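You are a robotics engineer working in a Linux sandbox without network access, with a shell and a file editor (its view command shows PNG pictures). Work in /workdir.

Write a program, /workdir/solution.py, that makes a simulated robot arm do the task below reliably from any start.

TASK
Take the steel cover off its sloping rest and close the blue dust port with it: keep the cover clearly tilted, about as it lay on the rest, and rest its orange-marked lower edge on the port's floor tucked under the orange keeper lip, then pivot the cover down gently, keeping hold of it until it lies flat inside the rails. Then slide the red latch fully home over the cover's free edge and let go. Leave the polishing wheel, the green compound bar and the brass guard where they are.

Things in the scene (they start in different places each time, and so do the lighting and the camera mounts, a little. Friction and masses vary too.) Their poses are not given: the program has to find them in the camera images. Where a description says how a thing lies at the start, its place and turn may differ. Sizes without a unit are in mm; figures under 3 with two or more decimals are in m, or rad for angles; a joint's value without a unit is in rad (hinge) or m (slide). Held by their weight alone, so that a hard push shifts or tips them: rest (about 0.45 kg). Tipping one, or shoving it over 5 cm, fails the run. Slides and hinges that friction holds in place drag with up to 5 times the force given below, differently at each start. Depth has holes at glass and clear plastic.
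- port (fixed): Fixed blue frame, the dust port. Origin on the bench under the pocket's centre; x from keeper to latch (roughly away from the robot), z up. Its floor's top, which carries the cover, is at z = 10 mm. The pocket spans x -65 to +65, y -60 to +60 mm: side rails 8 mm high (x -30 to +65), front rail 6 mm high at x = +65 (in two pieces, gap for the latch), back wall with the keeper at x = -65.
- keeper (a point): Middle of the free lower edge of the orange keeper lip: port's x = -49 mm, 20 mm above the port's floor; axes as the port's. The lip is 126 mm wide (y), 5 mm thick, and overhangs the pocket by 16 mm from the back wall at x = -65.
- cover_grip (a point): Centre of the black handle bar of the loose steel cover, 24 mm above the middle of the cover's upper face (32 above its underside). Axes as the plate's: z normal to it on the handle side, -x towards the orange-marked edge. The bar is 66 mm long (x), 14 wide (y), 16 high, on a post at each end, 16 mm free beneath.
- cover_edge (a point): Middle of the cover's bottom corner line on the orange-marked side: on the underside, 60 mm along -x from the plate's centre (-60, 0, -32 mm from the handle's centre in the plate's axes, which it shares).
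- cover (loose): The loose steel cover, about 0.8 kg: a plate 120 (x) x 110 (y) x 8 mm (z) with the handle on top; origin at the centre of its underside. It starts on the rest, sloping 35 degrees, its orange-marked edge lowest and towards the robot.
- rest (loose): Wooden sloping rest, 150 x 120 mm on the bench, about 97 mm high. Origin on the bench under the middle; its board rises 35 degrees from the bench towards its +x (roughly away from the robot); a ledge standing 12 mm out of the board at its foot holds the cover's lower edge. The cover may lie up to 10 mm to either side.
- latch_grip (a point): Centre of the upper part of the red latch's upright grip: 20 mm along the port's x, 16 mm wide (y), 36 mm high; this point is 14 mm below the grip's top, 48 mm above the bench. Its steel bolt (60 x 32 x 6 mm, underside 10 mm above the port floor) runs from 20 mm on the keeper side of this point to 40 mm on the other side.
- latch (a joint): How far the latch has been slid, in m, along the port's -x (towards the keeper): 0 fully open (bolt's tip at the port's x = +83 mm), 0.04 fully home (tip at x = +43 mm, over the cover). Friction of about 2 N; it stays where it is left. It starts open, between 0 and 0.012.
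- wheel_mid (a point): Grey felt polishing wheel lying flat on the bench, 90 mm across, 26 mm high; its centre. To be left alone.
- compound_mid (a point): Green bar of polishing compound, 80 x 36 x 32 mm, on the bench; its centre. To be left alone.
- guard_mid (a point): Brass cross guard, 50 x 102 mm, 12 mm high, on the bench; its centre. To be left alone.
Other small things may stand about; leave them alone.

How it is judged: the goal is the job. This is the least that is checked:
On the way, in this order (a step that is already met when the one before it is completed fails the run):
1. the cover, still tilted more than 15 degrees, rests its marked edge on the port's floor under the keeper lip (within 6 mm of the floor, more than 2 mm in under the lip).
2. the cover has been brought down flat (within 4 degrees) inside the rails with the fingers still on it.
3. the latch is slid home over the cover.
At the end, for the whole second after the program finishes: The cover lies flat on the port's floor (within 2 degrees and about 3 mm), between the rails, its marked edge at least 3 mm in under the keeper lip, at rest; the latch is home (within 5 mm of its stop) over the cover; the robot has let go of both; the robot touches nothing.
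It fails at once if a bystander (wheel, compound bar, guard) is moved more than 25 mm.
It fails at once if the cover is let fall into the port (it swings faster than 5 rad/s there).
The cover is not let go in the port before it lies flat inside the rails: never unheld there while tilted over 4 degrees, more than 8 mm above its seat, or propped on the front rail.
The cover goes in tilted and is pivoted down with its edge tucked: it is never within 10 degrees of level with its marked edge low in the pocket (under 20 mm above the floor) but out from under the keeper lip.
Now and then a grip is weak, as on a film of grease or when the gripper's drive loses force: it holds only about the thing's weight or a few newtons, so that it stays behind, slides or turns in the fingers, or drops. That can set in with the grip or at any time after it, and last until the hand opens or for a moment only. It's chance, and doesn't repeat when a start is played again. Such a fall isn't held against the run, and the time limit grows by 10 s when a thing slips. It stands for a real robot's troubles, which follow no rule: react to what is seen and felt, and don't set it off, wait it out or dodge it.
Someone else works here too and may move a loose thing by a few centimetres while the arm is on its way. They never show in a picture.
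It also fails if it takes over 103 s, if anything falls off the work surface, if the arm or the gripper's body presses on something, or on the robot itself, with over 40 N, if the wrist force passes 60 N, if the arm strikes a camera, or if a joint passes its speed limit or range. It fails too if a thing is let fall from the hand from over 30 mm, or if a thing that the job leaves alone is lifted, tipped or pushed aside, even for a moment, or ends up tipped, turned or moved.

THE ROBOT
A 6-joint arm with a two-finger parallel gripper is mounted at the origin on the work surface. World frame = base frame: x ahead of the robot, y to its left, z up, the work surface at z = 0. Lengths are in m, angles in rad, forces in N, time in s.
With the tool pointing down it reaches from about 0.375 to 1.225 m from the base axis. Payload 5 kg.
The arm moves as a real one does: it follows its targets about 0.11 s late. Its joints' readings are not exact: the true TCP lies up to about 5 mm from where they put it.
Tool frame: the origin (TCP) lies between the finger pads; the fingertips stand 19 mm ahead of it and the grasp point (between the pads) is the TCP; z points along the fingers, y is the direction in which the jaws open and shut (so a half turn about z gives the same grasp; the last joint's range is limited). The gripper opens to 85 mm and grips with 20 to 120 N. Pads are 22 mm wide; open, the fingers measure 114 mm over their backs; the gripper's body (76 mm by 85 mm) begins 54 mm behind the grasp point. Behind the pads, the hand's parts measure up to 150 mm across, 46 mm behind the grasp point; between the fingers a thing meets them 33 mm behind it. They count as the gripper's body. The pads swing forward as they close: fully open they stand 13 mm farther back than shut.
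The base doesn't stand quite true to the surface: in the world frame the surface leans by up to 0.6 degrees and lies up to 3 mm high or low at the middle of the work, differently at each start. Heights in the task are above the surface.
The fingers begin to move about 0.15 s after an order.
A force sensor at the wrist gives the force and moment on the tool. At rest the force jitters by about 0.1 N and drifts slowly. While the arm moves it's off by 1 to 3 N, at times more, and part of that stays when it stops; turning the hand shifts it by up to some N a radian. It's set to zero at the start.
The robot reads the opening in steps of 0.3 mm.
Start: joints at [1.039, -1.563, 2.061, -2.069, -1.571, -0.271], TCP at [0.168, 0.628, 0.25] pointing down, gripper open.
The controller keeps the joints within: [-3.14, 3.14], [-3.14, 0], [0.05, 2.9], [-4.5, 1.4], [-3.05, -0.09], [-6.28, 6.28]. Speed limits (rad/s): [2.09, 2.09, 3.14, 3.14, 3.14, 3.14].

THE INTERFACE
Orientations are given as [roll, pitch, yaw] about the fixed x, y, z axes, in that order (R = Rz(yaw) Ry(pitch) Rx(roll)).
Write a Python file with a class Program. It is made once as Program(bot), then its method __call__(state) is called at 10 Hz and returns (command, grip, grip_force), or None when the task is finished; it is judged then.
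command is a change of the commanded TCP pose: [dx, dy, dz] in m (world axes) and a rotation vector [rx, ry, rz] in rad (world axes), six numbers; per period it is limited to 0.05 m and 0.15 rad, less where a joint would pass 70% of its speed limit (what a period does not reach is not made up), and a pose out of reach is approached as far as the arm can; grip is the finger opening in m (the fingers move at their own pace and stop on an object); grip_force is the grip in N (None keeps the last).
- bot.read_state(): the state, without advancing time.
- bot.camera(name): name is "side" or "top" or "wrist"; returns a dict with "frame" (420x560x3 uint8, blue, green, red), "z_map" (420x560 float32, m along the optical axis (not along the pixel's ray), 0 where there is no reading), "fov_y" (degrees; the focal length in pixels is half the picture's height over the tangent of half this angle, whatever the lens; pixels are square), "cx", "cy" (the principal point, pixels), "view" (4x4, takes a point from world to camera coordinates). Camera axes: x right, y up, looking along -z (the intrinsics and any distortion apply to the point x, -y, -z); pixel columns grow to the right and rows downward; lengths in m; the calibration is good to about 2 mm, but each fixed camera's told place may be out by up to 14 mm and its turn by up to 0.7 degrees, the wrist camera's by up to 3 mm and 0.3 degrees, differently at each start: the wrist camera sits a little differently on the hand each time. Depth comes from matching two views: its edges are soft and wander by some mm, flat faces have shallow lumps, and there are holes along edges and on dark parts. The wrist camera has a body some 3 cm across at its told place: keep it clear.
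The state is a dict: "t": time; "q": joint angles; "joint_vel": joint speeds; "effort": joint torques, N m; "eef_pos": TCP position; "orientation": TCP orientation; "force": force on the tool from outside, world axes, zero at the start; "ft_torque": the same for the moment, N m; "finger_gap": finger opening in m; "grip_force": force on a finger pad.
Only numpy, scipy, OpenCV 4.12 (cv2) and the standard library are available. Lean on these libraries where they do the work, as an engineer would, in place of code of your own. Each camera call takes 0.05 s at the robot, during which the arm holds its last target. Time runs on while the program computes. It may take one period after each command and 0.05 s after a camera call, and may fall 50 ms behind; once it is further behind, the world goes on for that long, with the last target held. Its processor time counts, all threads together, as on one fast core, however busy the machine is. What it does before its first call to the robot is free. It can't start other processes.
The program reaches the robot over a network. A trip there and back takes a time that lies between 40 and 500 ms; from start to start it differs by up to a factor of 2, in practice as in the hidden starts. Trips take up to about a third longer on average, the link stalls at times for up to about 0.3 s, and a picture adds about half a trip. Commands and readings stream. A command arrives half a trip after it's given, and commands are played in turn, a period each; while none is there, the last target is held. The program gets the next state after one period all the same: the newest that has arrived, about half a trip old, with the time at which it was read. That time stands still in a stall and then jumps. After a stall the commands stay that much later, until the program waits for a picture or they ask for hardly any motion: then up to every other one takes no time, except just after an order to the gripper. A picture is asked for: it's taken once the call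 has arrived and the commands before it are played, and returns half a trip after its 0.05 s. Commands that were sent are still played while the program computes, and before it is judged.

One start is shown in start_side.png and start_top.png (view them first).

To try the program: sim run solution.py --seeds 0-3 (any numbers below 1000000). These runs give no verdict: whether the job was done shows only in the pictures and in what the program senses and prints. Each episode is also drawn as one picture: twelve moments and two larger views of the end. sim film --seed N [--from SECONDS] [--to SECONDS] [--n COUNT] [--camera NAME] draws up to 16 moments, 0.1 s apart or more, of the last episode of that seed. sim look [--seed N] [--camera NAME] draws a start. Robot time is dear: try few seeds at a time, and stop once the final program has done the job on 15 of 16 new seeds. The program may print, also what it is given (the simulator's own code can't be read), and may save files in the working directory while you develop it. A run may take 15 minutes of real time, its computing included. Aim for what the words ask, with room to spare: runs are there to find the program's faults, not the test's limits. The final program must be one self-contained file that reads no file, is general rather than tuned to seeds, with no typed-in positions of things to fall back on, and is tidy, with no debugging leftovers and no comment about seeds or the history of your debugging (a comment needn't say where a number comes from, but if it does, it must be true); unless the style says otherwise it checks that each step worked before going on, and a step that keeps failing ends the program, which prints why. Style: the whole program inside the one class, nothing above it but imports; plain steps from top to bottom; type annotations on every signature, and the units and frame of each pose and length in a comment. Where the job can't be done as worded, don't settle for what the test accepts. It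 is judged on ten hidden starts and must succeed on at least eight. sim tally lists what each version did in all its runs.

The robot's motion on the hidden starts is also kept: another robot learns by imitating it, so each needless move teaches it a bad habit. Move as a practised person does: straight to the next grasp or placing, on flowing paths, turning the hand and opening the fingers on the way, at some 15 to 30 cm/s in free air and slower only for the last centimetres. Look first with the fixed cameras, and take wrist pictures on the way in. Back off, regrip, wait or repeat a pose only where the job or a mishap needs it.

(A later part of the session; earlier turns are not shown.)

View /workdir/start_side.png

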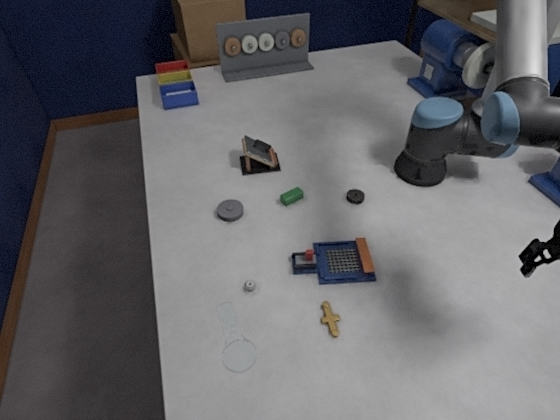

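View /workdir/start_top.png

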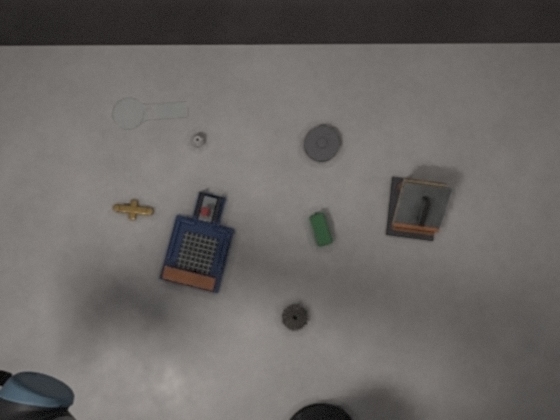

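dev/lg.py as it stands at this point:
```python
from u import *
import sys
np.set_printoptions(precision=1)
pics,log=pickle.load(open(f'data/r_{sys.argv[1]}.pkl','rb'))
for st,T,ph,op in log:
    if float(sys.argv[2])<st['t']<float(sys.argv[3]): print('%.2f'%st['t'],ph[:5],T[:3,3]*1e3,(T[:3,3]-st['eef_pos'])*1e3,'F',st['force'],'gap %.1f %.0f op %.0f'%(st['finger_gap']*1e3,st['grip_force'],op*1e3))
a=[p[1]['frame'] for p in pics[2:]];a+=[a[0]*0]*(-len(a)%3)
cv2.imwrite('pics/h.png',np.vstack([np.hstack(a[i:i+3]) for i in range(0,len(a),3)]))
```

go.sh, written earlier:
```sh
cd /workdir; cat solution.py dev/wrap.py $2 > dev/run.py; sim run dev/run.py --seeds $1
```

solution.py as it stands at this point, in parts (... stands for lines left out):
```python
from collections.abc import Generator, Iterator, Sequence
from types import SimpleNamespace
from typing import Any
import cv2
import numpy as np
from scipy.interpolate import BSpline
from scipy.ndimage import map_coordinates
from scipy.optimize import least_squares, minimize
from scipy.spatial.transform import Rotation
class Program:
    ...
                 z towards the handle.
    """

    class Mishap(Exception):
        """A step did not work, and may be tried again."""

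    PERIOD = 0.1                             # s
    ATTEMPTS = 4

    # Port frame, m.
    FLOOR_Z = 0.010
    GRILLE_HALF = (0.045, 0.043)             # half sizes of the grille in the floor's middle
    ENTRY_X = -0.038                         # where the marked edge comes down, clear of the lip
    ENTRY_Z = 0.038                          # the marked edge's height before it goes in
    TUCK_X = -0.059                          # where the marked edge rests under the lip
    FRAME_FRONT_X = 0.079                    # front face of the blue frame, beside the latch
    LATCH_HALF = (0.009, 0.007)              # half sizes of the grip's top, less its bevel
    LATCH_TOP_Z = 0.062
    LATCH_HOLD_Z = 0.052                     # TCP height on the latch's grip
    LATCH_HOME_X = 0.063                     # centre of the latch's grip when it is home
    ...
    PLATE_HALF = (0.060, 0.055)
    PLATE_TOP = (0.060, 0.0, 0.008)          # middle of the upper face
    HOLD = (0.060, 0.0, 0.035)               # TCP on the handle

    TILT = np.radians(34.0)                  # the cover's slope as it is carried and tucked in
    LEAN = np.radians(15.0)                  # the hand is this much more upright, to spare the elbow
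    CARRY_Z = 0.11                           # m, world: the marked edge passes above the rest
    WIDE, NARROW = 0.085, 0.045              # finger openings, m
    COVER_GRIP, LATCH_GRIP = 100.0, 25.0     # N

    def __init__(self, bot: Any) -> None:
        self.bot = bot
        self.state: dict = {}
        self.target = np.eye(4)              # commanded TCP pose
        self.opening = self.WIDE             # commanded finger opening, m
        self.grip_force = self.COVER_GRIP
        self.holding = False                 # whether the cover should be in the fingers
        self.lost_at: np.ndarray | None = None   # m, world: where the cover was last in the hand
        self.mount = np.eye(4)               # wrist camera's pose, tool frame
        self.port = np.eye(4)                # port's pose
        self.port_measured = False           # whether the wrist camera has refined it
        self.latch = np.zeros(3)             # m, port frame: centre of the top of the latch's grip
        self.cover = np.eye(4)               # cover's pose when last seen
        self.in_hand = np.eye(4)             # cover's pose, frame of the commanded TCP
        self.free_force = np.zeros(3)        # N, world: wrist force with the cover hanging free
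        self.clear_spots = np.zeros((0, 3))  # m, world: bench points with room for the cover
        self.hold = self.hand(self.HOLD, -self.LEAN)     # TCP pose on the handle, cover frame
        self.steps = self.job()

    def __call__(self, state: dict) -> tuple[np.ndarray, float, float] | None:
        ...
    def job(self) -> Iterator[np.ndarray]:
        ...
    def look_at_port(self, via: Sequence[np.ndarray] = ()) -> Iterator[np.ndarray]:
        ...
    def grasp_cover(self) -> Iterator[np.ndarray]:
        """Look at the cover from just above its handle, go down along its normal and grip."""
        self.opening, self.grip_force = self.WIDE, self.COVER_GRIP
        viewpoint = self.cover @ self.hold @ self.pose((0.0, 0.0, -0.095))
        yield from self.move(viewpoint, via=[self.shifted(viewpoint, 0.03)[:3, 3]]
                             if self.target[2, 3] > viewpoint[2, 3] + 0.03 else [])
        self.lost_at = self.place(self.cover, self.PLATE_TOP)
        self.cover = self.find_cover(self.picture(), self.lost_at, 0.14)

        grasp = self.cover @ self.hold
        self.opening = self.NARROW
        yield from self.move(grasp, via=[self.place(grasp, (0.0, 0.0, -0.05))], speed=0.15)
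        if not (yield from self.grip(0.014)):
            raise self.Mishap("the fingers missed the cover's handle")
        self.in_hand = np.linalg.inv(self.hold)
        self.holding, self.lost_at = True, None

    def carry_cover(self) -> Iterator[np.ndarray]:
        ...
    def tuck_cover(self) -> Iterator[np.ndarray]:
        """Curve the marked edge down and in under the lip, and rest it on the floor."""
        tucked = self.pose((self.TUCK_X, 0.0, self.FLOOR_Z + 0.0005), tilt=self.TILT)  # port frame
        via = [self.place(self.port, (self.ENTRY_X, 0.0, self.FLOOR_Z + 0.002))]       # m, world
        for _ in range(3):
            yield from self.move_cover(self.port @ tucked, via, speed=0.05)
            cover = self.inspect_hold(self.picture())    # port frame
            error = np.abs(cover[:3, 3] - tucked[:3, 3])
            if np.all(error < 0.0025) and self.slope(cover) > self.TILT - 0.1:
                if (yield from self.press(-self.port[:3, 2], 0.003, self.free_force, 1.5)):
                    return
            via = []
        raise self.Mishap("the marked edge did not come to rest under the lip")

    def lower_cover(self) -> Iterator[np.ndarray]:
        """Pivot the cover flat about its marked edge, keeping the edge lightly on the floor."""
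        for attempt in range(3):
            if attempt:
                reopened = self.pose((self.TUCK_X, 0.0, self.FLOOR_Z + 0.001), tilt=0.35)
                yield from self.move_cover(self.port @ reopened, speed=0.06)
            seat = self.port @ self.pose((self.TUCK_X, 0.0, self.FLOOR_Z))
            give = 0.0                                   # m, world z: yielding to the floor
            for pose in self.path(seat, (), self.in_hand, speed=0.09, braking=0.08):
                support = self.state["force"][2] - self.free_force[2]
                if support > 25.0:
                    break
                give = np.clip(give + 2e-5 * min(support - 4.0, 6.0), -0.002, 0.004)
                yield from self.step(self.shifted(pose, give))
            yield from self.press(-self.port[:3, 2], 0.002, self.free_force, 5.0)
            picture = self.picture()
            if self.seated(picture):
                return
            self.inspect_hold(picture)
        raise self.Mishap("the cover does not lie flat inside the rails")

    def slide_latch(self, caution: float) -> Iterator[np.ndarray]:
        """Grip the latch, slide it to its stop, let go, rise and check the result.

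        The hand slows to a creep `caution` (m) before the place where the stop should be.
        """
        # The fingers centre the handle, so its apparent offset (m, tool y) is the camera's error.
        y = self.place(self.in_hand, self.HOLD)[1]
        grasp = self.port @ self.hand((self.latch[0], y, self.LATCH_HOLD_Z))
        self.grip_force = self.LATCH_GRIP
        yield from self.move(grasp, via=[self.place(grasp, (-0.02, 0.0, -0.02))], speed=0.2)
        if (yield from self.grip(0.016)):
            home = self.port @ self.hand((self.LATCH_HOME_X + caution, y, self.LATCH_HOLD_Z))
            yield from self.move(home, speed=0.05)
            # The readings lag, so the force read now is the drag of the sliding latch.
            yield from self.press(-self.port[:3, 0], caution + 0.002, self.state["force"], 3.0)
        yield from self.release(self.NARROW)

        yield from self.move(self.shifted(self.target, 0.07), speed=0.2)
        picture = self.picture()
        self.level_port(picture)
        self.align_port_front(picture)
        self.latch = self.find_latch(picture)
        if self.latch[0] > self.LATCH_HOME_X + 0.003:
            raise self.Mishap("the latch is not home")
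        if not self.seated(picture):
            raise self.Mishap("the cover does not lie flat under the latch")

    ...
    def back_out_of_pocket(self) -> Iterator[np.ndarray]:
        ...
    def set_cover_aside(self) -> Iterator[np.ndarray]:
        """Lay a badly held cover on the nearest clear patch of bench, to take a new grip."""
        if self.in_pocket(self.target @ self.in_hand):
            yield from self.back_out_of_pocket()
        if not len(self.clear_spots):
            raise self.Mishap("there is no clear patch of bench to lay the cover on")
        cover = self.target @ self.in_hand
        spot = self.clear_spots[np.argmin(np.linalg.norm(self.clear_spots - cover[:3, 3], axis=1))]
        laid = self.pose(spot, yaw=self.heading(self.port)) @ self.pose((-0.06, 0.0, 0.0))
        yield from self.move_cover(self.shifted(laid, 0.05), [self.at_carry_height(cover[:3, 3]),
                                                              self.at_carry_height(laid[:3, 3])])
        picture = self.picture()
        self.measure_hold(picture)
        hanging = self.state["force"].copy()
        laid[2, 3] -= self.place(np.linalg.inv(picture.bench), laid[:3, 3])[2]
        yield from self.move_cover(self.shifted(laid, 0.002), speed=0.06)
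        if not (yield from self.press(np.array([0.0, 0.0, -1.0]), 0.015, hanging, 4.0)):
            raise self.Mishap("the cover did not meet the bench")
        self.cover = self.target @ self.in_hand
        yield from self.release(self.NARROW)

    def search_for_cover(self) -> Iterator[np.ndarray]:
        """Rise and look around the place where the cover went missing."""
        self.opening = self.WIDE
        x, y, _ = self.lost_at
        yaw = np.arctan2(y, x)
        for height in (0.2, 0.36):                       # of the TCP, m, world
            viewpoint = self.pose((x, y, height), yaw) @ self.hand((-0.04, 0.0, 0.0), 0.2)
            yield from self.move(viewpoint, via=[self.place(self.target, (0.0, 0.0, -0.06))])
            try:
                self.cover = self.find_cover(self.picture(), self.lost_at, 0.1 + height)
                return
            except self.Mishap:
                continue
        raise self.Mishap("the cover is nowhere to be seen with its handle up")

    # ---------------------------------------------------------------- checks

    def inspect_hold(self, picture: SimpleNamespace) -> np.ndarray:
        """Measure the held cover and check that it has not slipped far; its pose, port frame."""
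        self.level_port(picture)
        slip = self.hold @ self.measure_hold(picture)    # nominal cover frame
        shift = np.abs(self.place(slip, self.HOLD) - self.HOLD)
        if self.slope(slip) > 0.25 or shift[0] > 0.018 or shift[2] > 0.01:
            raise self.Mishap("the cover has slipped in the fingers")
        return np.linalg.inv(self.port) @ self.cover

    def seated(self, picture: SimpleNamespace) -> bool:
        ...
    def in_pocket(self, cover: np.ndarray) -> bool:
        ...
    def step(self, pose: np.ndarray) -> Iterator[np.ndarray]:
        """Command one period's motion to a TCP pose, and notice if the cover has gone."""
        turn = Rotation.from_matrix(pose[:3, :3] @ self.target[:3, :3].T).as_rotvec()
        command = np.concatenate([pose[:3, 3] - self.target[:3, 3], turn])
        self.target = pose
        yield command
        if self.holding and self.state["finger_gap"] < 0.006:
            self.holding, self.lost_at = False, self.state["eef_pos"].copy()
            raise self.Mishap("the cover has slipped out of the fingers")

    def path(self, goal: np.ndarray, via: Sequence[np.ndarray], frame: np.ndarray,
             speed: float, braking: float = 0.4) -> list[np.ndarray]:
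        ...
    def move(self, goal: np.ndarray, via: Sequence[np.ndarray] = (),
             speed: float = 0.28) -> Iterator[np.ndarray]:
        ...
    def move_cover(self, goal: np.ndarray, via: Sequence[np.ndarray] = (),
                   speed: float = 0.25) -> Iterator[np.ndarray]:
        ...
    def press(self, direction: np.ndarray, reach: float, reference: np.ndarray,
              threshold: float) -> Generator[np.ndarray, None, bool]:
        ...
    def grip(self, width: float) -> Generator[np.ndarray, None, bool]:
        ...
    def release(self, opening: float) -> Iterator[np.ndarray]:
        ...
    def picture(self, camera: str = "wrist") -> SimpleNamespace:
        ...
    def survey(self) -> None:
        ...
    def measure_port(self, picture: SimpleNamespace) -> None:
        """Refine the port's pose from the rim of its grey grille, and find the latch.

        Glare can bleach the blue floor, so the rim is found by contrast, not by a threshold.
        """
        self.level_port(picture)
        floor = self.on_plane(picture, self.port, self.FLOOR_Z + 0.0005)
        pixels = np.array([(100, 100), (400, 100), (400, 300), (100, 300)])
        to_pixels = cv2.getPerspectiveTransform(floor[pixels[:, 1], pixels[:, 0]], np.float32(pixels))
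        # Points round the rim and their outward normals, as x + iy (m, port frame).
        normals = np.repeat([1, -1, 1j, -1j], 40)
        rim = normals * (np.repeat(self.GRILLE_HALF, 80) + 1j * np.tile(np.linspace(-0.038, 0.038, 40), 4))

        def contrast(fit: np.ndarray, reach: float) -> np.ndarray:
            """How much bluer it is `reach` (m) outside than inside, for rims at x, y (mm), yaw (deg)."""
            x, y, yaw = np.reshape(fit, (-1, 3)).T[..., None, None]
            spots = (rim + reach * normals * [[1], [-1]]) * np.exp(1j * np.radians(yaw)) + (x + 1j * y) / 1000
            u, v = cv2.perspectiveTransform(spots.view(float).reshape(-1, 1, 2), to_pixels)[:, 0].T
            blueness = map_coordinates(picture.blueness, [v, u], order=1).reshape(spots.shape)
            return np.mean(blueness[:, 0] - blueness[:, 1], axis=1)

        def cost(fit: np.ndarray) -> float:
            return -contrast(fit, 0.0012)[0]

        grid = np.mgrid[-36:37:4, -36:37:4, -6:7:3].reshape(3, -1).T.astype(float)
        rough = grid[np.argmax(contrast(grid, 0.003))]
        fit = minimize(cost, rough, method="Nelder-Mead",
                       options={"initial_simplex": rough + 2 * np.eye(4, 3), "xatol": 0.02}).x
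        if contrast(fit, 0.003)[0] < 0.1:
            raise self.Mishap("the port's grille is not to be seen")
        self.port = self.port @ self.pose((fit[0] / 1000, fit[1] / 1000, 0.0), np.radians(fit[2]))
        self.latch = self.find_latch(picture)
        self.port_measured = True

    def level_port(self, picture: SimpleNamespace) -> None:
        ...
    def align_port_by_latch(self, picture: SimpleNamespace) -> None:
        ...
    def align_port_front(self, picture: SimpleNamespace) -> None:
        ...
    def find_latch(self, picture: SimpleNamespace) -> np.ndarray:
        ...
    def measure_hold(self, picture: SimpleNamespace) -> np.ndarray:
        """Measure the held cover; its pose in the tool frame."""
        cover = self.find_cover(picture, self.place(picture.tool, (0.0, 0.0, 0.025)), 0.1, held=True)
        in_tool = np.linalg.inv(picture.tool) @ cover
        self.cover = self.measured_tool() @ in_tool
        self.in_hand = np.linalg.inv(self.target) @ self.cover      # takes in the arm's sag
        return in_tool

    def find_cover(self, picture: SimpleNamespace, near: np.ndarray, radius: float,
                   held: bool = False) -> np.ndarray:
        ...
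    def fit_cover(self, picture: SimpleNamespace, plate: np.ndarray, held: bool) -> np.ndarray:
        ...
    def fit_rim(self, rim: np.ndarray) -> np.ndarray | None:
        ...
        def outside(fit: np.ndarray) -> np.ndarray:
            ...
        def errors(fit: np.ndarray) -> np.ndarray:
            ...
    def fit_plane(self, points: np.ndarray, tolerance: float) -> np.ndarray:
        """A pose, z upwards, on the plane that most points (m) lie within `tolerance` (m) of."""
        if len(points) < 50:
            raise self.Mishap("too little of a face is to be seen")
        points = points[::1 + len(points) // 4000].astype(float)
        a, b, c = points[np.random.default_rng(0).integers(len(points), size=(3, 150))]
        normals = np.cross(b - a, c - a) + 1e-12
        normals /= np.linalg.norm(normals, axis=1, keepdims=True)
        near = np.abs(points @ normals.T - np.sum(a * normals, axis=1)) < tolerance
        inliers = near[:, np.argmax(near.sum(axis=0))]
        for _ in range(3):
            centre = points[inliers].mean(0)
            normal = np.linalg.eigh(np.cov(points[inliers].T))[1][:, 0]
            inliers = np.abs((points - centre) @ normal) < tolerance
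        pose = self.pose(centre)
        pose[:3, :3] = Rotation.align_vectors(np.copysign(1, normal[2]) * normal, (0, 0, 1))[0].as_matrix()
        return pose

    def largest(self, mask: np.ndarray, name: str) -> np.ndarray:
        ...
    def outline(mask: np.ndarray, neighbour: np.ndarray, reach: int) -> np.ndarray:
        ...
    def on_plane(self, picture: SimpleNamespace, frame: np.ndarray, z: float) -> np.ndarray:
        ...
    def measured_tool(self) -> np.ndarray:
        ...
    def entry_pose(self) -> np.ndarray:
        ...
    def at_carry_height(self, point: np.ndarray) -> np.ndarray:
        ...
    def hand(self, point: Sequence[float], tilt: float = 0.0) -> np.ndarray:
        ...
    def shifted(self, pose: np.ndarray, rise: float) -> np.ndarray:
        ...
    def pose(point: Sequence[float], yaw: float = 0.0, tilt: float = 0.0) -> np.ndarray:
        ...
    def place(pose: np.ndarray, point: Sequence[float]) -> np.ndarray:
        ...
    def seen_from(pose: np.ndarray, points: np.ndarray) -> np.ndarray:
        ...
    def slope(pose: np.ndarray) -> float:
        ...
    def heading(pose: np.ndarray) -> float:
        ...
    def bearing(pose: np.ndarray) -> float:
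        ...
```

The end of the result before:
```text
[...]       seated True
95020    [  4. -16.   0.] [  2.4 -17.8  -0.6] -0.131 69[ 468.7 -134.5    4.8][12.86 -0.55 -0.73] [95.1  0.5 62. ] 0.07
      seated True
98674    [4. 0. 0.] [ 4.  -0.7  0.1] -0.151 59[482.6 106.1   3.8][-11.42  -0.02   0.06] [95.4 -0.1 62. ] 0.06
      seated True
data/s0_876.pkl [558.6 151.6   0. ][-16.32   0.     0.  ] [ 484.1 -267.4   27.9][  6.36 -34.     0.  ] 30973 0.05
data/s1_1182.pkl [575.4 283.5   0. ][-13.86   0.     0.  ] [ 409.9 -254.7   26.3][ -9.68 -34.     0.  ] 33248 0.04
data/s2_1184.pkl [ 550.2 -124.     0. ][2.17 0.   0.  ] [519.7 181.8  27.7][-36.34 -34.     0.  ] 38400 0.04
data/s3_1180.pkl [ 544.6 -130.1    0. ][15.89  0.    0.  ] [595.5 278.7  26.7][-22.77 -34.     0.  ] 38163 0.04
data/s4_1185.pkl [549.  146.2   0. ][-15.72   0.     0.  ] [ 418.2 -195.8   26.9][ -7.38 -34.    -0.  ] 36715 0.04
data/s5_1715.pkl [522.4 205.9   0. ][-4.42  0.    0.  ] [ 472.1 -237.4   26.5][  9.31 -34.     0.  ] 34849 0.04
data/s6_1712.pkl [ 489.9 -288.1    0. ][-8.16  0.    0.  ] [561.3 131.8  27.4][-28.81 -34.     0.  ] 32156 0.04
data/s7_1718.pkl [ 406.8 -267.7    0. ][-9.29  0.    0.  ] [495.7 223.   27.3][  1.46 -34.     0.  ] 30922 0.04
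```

```bash
cd /workdir; sed -i 's/contrast(fit, 0.003)\[0\] < 0.1:/contrast(fit, 0.003)[0] < 0.07:/' solution.py
cat > dev/inj.sh <<'E'
# seeds phase delay duration opening
cat > /workdir/dev/i.py <<X
def inject(s,r):
    if s.phase=='$2' and not hasattr(s,'n') and s.state['t']>s.t0+$3: s.n=0;s.P('INJECT')
    if hasattr(s,'n'):
        s.n+=1
        if s.opening>0: s.n=9999
        if s.n<=$4: return r[0],$5,20.
    return r
Program.inject=inject
X
echo "== $*"; bash /workdir/dev/go.sh $1 dev/i.py | grep -v -E "press True|printed|drift| top | port \[.* 62. \]$^" | cut -c1-140
E
bash dev/inj.sh 12-12 carry_cover 1.0 4 0.03; bash dev/inj.sh 10-10 carry_cover 1.5 999 0.0133; bash dev/inj.sh 14-14 lower_cover 1.3 4 0.03; bash dev/inj.sh 15-15 tuck_cover 0.1 4 0.03
```

```text
== 12-12 carry_cover 1.0 4 0.03
seed 12: ran (30.22 s, 0.34 s of it while the program computed)
  peaks (forces smoothed over 0.04 s; joint_speed as a share of its limit): {'wrist_N': 24.56, 'joint_speed': 0.35}
      3.8 cover [410.8 295.1  31.4][  4.5 -35.6  -0.4] in port [-124.7  472.3   31.4][ 16.2 -35.6  -0.4] latch [0. 0. 0.]
      6.7 INJECT
    Trying again: the cover has slipped out of the fingers.
      9.0 cover [404.4  52.6   5.8][-14.3  -0.6  -0.4] in port [-81.7 233.6   5.8][-2.6 -0.6 -0.4] latch [0. 0. 0.]
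     10.7 cover [408.1  52.8   3.3][-14.5  -0.7  -0.1] in port [-78.1 234.5   3.3][-2.8 -0.7 -0.1] latch [0. 0. 0.]
     14.5 port [ 444.3 -205.4    8.8][-10.5  -0.8  -0.5] [101.    0.6  62. ]
     16.6 carry cov [-38.5   0.2  38.8][ -0.1 -34.    0.3] slip [-0.1 -0.3 -0.7][0.  0.1 0.1] dport [-0.  -0.  -1.9] F [ 0.7  1.1 -9. ]
     18.0 tuck_ cov [-58.6  -0.1  10.9][ -0.1 -33.9   0. ] slip [-0.3 -0.2 -0.5][-0.1  0.2  0.1] dport [-0.  -0.  -0.2] F [ 0.7 -0.1  4.4]
    Done: the cover lies flat in the port and the latch is home.
    tag 22773 q3max 2.73 gripmin 0
seed 12 drawn, picture: /workdir/pics/film_29_12.png
1 run
== 10-10 carry_cover 1.5 999 0.0133
seed 10: ran (26.82 s, 0.38 s of it while the program computed)
  peaks (forces smoothed over 0.04 s; joint_speed as a share of its limit): {'wrist_N': 30.28, 'joint_speed': 0.35}
      4.7 port [482.7 106.2   3.8][-11.5  -0.    0. ] [95.8 -0.1 62. ]
      7.6 cover [ 533.3 -307.3   28. ][ -4.  -34.7  -0.4] in port [ 131.7 -395.2   24.4][  7.5 -34.6  -0.5] latch [95.8 -0.1 62. ]
     10.9 INJECT
     12.8 carry cov [-38.9   1.3  37.4][ -0.  -33.8   0. ] slip [-0.5  1.4 -0.5][ 0.   0.1 -0. ] dport [ 0.  -0.  -0.7] F [ 1.7  0.8 -7.1]
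     14.4 tuck_ cov [-58.7   0.1  11.1][ -0.  -33.9   0. ] slip [-0.7  1.4 -0.3][-0.   0.3 -0. ] dport [ 0.  -0.  -0.1] F [0.9 0.  4.7]
    Done: the cover lies flat in the port and the latch is home.
    tag 98674 q3max 2.71 gripmin 30
seed 10 drawn, picture: /workdir/pics/film_30_10.png
1 run
== 14-14 lower_cover 1.3 4 0.03
seed 14: stopped at 14.12 s: the force at the wrist passed 60 N (14.12 s, 0.24 s of it while the program computed)
  peaks (forces smoothed over 0.04 s; joint_speed as a share of its limit): {'wrist_N': 60.28, 'joint_speed': 0.28}
      3.9 cover [618.6 239.9  29.2][ 32.2 -35.3  -0.9] in port [235.6 311.4  29.2][ 18.7 -35.3  -0.9] latch [0. 0. 0.]
      8.2 port [ 468.6 -134.6    4.9][12.8 -0.5 -0.7] [94.7  0.3 62. ]
     10.2 carry cov [-39.1  -0.7  39.1][ -0.  -34.1   0.2] slip [-1.1 -1.1 -0.4][0.1 0.  0. ] dport [-0.  -0.  -2.4] F [-0.   0.4 -6.4]
     11.7 tuck_ cov [-58.8  -0.5  11.2][ -0.  -33.9  -0.1] slip [-1.2 -1.1 -0.1][0.  0.2 0. ] dport [-0.   0.  -0.1] F [1.4 0.6 7.2]
     13.0 INJECT
seed 14 drawn, picture: /workdir/pics/film_31_14.png
1 run
== 15-15 tuck_cover 0.1 4 0.03
seed 15: ran (34.85 s, 0.28 s of it while the program computed)
  peaks (forces smoothed over 0.04 s; joint_speed as a share of its limit): {'wrist_N': 24.6, 'joint_speed': 0.36}
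      4.2 port [450.1 170.2   2. ][-15.3  -0.2   0.5] [96.2 -0.3 62. ]
      7.2 cover [ 565.9 -286.6   25.4][  1.5 -34.9  -0.3] in port [ 232.4 -409.8   26.5][ 17.1 -34.6  -0.9] latch [96.2 -0.3 62. ]
     12.3 carry cov [-38.9   2.2  37.1][ -0.3 -33.8   0.2] slip [-0.4  2.5 -0.5][-0.2  0.1 -0. ] dport [ 0.  -0.  -0.3] F [ 0.6 -1.8 -7.7]
     12.4 INJECT
     13.6 tuck_ cov [-54.6   3.2   9.9][-1.3 -2.9  0.1] slip [ 1.8  5.5 -3.4][-1.7 31.4 -0.8] dport [-0.   0.  -0.1] F [-0.2  0.   8.4]
    Trying again: the cover has slipped in the fingers.
    Trying again: the cover has slipped out of the fingers.
     15.6 cover [397.7 186.7  11.9][-16.4  -2.9   0.3] in port [-54.2   2.   10.4][-1.1 -2.8 -0.1] latch [96.2 -0.3 62. ]
     17.5 cover [401.1 187.   10.5][-16.8  -2.9   0.8] in port [-51.1   3.2   9. ][-1.5 -2.8  0.3] latch [96.2 -0.3 62. ]
     22.4 carry cov [-38.    2.   37.6][  0.1 -32.2  -0.1] slip [ 0.8  2.2 -0.1][0.  1.7 0. ] dport [-0.  -0.   0.1] F [0.1 0.  0.1]
     23.8 tuck_ cov [-58.7   0.1  11.1][ -0.  -33.9   0. ] slip [0.7 2.2 0.1][ 0.   1.9 -0. ] dport [-0. -0. -0.] F [ 0.8 -0.4  4.9]
    Done: the cover lies flat in the port and the latch is home.
    tag 30575 q3max 2.72 gripmin 0
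seed 15 drawn, picture: /workdir/pics/film_32_15.png
1 run
```

```bash
cd /workdir; sim film --seed 14 --from 13.0 --to 14.1 --n 12 --camera wrist; sim film --seed 15 --from 12.4 --to 23 --n 16 --camera wrist; ls -t pics | head -3;  python3 dev/lg.py 30575 12.3 16 | cut -c1-120
```

```text
picture: /workdir/pics/part_0_14.png
picture: /workdir/pics/part_1_15.png
part_1_15.png
part_0_14.png
film_32_15.png
12.41 tuck_ [441.3 171.1  94.5] [ 0.  -0.4 -7.3] F [ 0.7 -1.8 -7.6] gap 12.1 98 op 0
12.55 tuck_ [440.1 171.1  89.7] [ -1.2  -0.4 -12.1] F [ 0.6 -1.8 -7.8] gap 12.1 98 op 0
12.65 tuck_ [438.1 171.4  85.2] [ -3.5  -0.1 -16.3] F [ 1.1 -1.9 -3.4] gap 12.1 84 op 0
12.73 tuck_ [435.  171.9  81.4] [ -6.2   0.6 -17.9] F [ 1.2 -1.6 -7. ] gap 11.3 105 op 0
12.84 tuck_ [431.1 172.9  78.5] [ -9.7   1.7 -16.1] F [-0. -2.  0.] gap 15.0 0 op 0
12.94 tuck_ [426.6 174.   76.8] [-13.6   2.9 -13.7] F [ 1.1 -1.9  0.3] gap 29.2 0 op 0
13.03 tuck_ [422.9 175.   76.1] [-15.6   3.7 -10.3] F [ 1.  -1.9  0.8] gap 30.0 0 op 0
13.14 tuck_ [421.5 175.4  76. ] [-13.9   3.5  -6.2] F [ 0.8 -1.8  0.5] gap 30.0 0 op 0
13.24 set_c [420.7 175.6  76.3] [-10.9   2.8  -2.9] F [ 1.  -2.1  0.5] gap 26.5 0 op 0
13.68 searc [420.1 175.7  78.1] [-1.4  0.3  2.1] F [ 0.7 -1.8  0.5] gap 0.0 0 op 85
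13.81 searc [418.5 176.1  82.6] [-2.9  0.6  6.6] F [ 0.6 -2.   0.6] gap 0.0 0 op 85
13.93 searc [416.1 176.4  89.8] [-5.3  0.9 13.7] F [ 0.9 -1.6  0.8] gap 0.0 0 op 85
14.03 searc [412.7 176.6  99.8] [-8.   1.  23.3] F [ 0.5 -1.7  0.2] gap 0.0 0 op 85
14.13 searc [408.7 176.2 112.5] [-11.2   0.5  34.2] F [ 0.8 -1.5 -0.3] gap 4.8 0 op 85
14.22 searc [404.5 175.2 126.1] [-14.1  -0.8  44. ] F [ 0.7 -1.9  0.2] gap 18.2 0 op 85
14.30 searc [400.4 173.6 139.8] [-16.6  -2.6  53. ] F [ 1.1 -1.9 -0.1] gap 29.5 0 op 85
14.43 searc [396.6 171.5 153.3] [-16.9  -5.   55.8] F [ 0.9 -1.3  0.4] gap 48.2 0 op 85
14.51 searc [393.3 169.1 165.5] [-17.1  -7.2  58.3] F [ 0.5 -1.7  0.5] gap 60.6 0 op 85
14.62 searc [390.6 166.7 175.8] [-15.5  -8.8  54.4] F [ 0.7 -1.8  0.2] gap 75.6 0 op 85
14.72 searc [388.4 164.5 184.3] [-13.3  -9.4  48.1] F [ 1.1 -2.1  0.7] gap 85.0 0 op 85
14.78 searc [386.8 162.7 190.9] [-13.  -10.2  47.9] F [ 0.5 -2.  -0.1] gap 85.0 0 op 85
14.91 searc [385.6 161.3 195.7] [-9.5 -8.7 35.5] F [ 0.9 -1.7  0.6] gap 85.0 0 op 85
15.03 searc [384.9 160.4 198.8] [-6.8 -6.8 25.8] F [ 0.8 -0.8  1.2] gap 85.0 0 op 85
15.12 searc [384.6 160.1 200. ] [-4.7 -5.  18. ] F [ 1.7 -1.   0.9] gap 85.0 0 op 85
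15.23 grasp [386.1 160.1 199.5] [-1.2 -2.9  9.9] F [ 0.6 -0.9  0.8] gap 85.0 0 op 85
15.71 grasp [390.  160.3 198.3] [ 5.4  0.3 -1.7] F [ 1.  -1.   0.2] gap 85.0 0 op 85
15.81 grasp [396.2 160.6 196.3] [11.6  0.5 -3.7] F [ 0.8 -1.   0.2] gap 85.0 0 op 85
15.90 grasp [404.7 161.  193.3] [20.   0.9 -6.6] F [ 0.6 -1.   0.1] gap 85.0 0 op 85
```

View /workdir/pics/part_0_14.png

View /workdir/pics/part_1_15.png

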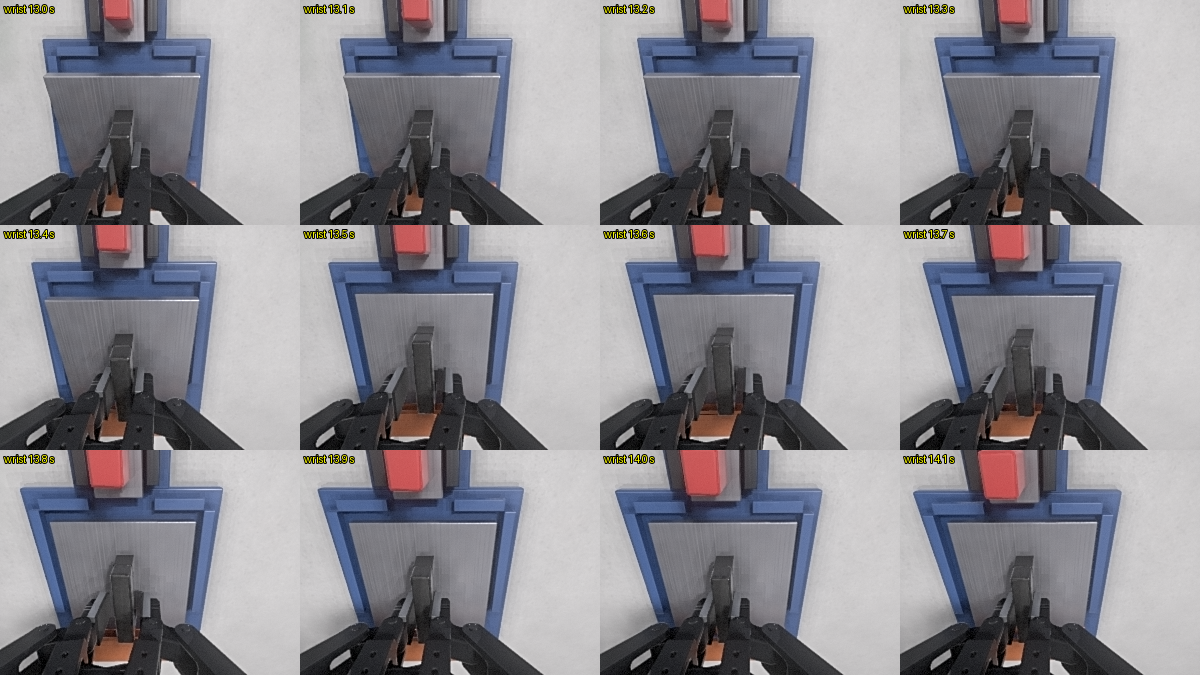

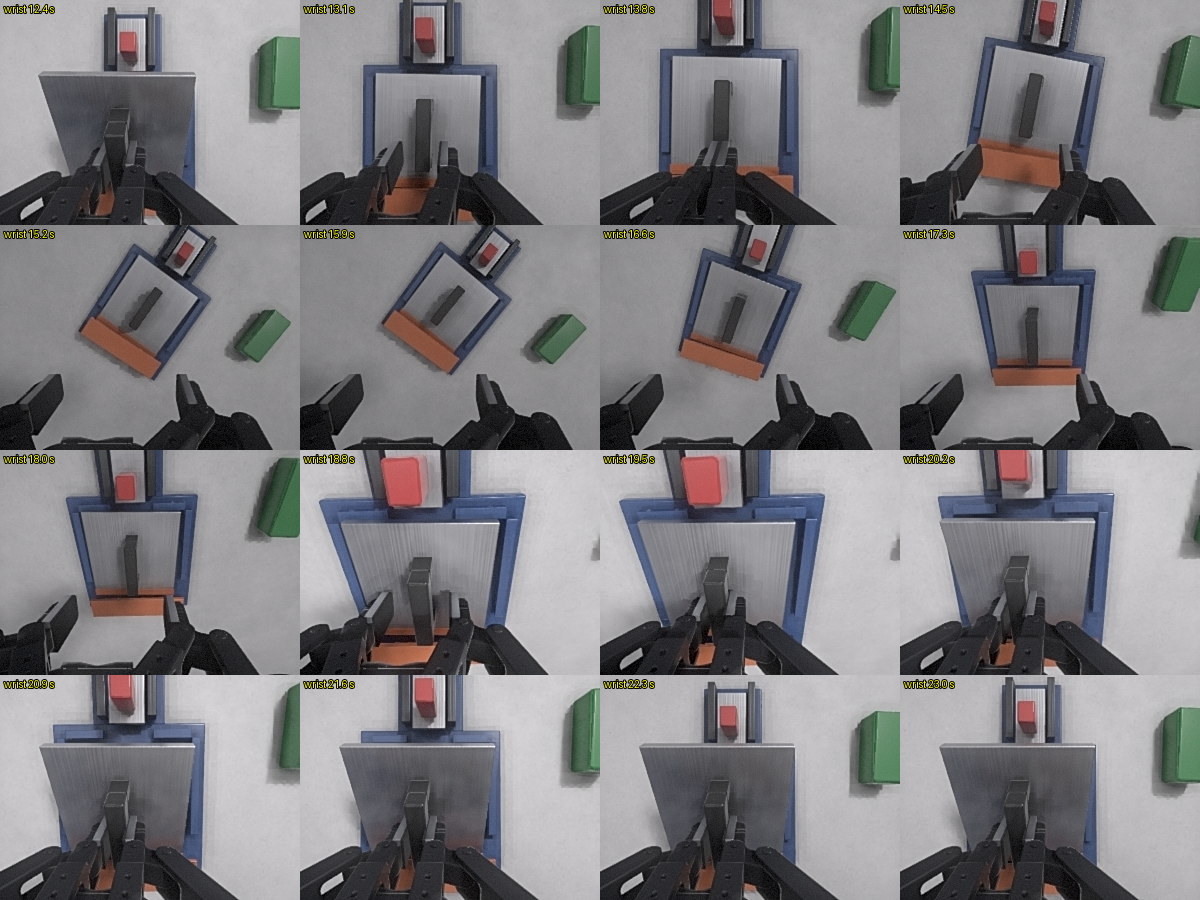

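```bash
cd /workdir; python3 dev/lg.py 12043 7.5 9.3 | cut -c1-120
python3 - <<'E'
exec(open('dev/ed.py').read())
R("ATTEMPTS = 4","ATTEMPTS = 5")
R('''    COVER_GRIP, LATCH_GRIP = 100.0, 25.0     # N''','''    FIRM_GRIP = 100.0                        # N, for carrying
    EASY_GRIP, LIGHT_GRIP = 32.0, 20.0       # N: in the port, the pads give before the wrist is strained''')
R("self.COVER_GRIP","self.FIRM_GRIP",0)
R("self.grip_force = self.LATCH_GRIP","self.grip_force = self.LIGHT_GRIP")
R('''        for _ in range(3):
            yield from self.move_cover(self.port @ tucked''','''        self.grip_force = self.EASY_GRIP
        for _ in range(3):
            yield from self.move_cover(self.port @ tucked''')
R('''                if support > 25.0:
                    break
''','''                if support > 18.0:
                    break
                # The flatter the cover, the less its weight twists it in the fingers.
                self.grip_force = float(np.interp(self.slope(pose @ self.in_hand), (0.45, self.TILT),
                                                  (self.LIGHT_GRIP, self.EASY_GRIP)))
''')
R('''            if attempt:
''','''            if attempt:
                self.grip_force = self.FIRM_GRIP
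''')
R('''to take a new grip."""
''','''to take a new grip."""
        self.grip_force = self.FIRM_GRIP
''')
R('''        yield command
        if self.holding and self.state["finger_gap"] < 0.006:
            self.holding, self.lost_at = False, self.state["eef_pos"].copy()
            raise self.Mishap("the cover has slipped out of the fingers")
''','''        yield command
        self.check_fingers()
''')
R('''    def inspect_hold(''','''    def check_fingers(self) -> None:
        """Notice if the fingers have shut on nothing where the handle should be."""
        if self.holding and self.state["finger_gap"] < 0.006:
            self.holding, self.lost_at = False, self.state["eef_pos"].copy()
            raise self.Mishap("the cover has slipped out of the fingers")

    def inspect_hold(''')
R('''its pose in the tool frame."""
''','''its pose in the tool frame."""
        self.check_fingers()
''')
R("        yaw = np.arctan2(y, x)\n","        yaw = self.heading(self.target)\n")
R('''        self.opening = self.NARROW
        yield from self.move(grasp''','''        self.opening = 0.06                              # m
        yield from self.move(grasp''')
save()
E
bash dev/inj.sh 14-14 lower_cover 1.3 4 0.03; bash dev/inj.sh 13-13 lower_cover 0.2 2 0.018;  bash dev/inj.sh 11-11 carry_cover 1.0 2 0.0142;
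```

```text
7.57 grasp [ 469.2 -113.    93.7] [ 2.5  0.6 -6.5] F [ 1.4 -0.1 -0.4] gap 45.0 0 op 0
7.68 grasp [ 469.2 -113.    93.7] [ 0.7  0.1 -1.4] F [ 1.4 -0.3 -0.2] gap 45.0 0 op 0
7.78 grasp [ 469.2 -113.    93.7] [ 0.2 -0.  -0.2] F [ 1.3 -0.3  0.5] gap 45.0 0 op 0
7.86 grasp [ 469.2 -113.    93.7] [ 0.1 -0.   0. ] F [ 1.3 -0.4  0.4] gap 36.7 0 op 0
7.97 grasp [ 469.2 -113.    93.7] [ 0. -0.  0.] F [ 1.1 -0.2  0.5] gap 19.3 0 op 0
8.07 carry [ 468.3 -113.3   97.4] [-1.2 -0.2  3.5] F [1.7 0.1 4.4] gap 12.1 98 op 0
8.19 carry [ 466.1 -113.3  106.2] [-3.4 -0.1 12.3] F [1.6 0.3 4.4] gap 12.1 98 op 0
8.29 carry [ 463.  -110.1  119.9] [-6.5  3.  26. ] F [1.6 0.3 4.5] gap 12.1 98 op 0
8.39 carry [460.  -99.8 136.2] [-9.3 13.3 42.3] F [ 3.4 -0.9 -2.8] gap 12.9 52 op 0
8.47 carry [458.7 -81.9 149.9] [-10.   31.2  55. ] F [ 2.1 -0.9 -3.5] gap 12.9 50 op 0
8.57 carry [458.9 -61.1 159. ] [-8.3 52.1 58.3] F [ 2.2 -1.7 -3.3] gap 12.9 41 op 0
8.65 carry [460.1 -39.2 165. ] [-5.5 73.3 56.9] F [ 2.3 -2.7 -2.5] gap 12.9 33 op 0
8.79 searc [459.4 -39.4 166.8] [-2.8 67.3 41.8] F [ 0.7 -0.8 -0.5] gap 3.2 0 op 85
8.88 searc [457.7 -39.9 171.4] [-2.7 55.8 33.1] F [ 1.1 -0.9  1.1] gap 0.0 0 op 85
8.98 searc [454.7 -41.3 178.8] [-4.8 36.8 28. ] F [ 1.  -1.2  0.8] gap 0.0 0 op 85
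9.07 searc [450.1 -44.5 188.5] [-9.5 16.4 30.2] F [ 2.3 -2.1  0.4] gap 0.0 0 op 85
9.19 searc [443.6 -51.7 198.8] [-16.1  -9.7  33.9] F [1.5 1.3 0.4] gap 0.0 0 op 85
9.28 searc [437.2 -62.2 204.6] [-21.7 -22.4  36.8] F [ 1.9 -0.3  0. ] gap 8.3 0 op 85
== 14-14 lower_cover 1.3 4 0.03
seed 14: ran (22.52 s, 0.42 s of it while the program computed)
  peaks (forces smoothed over 0.04 s; joint_speed as a share of its limit): {'wrist_N': 47.23, 'joint_speed': 0.28}
      3.9 cover [618.5 240.1  29.3][ 32.  -35.3  -0.8] in port [235.6 311.6  29.3][ 18.5 -35.3  -0.8] latch [0. 0. 0.]
      8.3 port [ 468.6 -134.6    4.9][12.8 -0.5 -0.7] [94.6  0.2 62. ]
     10.4 carry cov [-39.2  -0.7  39. ][  0.  -34.1   0.2] slip [-1.1 -1.2 -0.4][0.1 0.  0.1] dport [-0.  -0.  -2.5] F [-0.   0.5 -6.7]
     11.8 tuck_ cov [-61.4  -1.8  10.8][  0.  -28.6  -0. ] slip [-6.8 -0.8  0.7][-0.1  5.9  0.2] dport [-0.   0.  -0.4] F [18.  13.7 39. ]
     12.1 lower cov [-61.1  -1.6  10.7][ -0.1 -29.    0.1] slip [-6.6 -0.6  0.2][-0.2  5.5  0.3] dport [0. 0. 0.] F [18.6 14.2 38.6]
     13.6 lower cov [-61.2  -0.1  10.4][  0.3 -19.4  -0.1] slip [-7.  -1.   0.6][0.1 5.9 0.4] dport [ 0. -0.  0.] F [ 5.  -2.8 19.6]
     13.6 INJECT
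    Done: the cover lies flat in the port and the latch is home.
    tag 95020 q3max 2.70 gripmin 0
seed 14 drawn, picture: /workdir/pics/film_33_14.png
1 run
== 13-13 lower_cover 0.2 2 0.018
seed 13: ran (34.38 s, 0.54 s of it while the program computed)
  peaks (forces smoothed over 0.04 s; joint_speed as a share of its limit): {'wrist_N': 55.77, 'joint_speed': 0.28}
      4.0 cover [526.3 287.1  31.7][-10.2 -35.   -0.1] in port [-92.  564.   31.7][ -1.6 -35.   -0.1] latch [0. 0. 0.]
      8.6 port [ 526.1 -297.7    5.3][-7.9 -0.2 -0.5] [101.7   0.9  62. ]
     10.6 carry cov [-39.8  -1.6  38.7][  0.1 -34.    0.1] slip [-1.4 -2.2 -0.4][ 0.2  0.  -0. ] dport [-0.  -0.  -2.5] F [ 1.1  1.6 -9.1]
     12.0 tuck_ cov [-58.6  -0.2  11.2][ -0.1 -33.8   0. ] slip [-1.6 -1.9 -0.1][ 0.   0.3 -0. ] dport [-0.  -0.  -0.1] F [ 1.2 -0.1  6.5]
     12.3 INJECT
    Trying again: the cover has slipped out of the fingers.
     14.7 cover [ 463.8 -292.1   13.1][-7.3 -0.  -0.6] in port [-59.5  -2.5  10.4][0.6 0.  0. ] latch [101.7   0.9  62. ]
     16.2 cover [ 465.7 -291.4   11.9][-7.2 -0.  -0.2] in port [-57.7  -1.6   9.3][0.6 0.  0.5] latch [101.7   0.9  62. ]
     21.8 carry cov [-43.8  -1.6  37.2][  0.1 -27.4  -0. ] slip [-4.4 -2.1  2.7][ 0.1  6.5 -0. ] dport [-0. -0.  0.] F [-0.   0.1 -0.2]
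     23.6 tuck_ cov [-60.9  -0.5  10.8][ -0.  -31.2   0.1] slip [-7.6 -1.9  4.1][0.1 9.6 0. ] dport [-0.  -0.  -0.2] F [11.5  1.8 11.4]
    Done: the cover lies flat in the port and the latch is home.
    tag 8354 q3max 2.57 gripmin 0
seed 13 drawn, picture: /workdir/pics/film_34_13.png
1 run
== 11-11 carry_cover 1.0 2 0.0142
seed 11: ran (33.98 s, 0.47 s of it while the program computed)
  peaks (forces smoothed over 0.04 s; joint_speed as a share of its limit): {'wrist_N': 27.39, 'joint_speed': 0.32}
      4.5 port [443.9 171.1  -0.9][-15.7  -0.7  -0.4] [93.9 -0.9 62. ]
      7.4 cover [ 570.4 -230.    27. ][-35.8 -35.5  -0.7] in port [ 230.3 -352.3   22.7][-20.3 -34.7  -0.5] latch [93.9 -0.9 62. ]
     10.3 INJECT
    Trying again: the cover has slipped out of the fingers.
     12.6 cover [561.7  65.1  -0.3][-47.1  -0.7  -0.2] in port [142.  -70.2  -1.5][-31.4   0.   -0.2] latch [93.9 -0.9 62. ]
     14.8 cover [563.5  64.8  -1.2][-47.1  -0.6   0.1] in port [143.8 -70.1  -2.5][-31.4   0.2   0.1] latch [93.9 -0.9 62. ]
     19.8 carry cov [-38.6  -1.8  38.1][  0.1 -33.7  -0.1] slip [-0.1 -1.5 -0.5][ 0.1  0.2 -0.1] dport [-0.  -0.  -1.1] F [-1.6  1.5 -8.4]
     21.4 tuck_ cov [-58.5   0.1  11.2][  0.1 -33.9  -0. ] slip [-0.2 -1.6 -0.3][ 0.2  0.4 -0.1] dport [-0.   0.  -0.2] F [ 1.  -0.2  6.2]
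     30.6  press False 2.0
    Done: the cover lies flat in the port and the latch is home.
    tag 93715 q3max 2.71 gripmin 0
seed 11 drawn, picture: /workdir/pics/film_35_11.png
1 run
```

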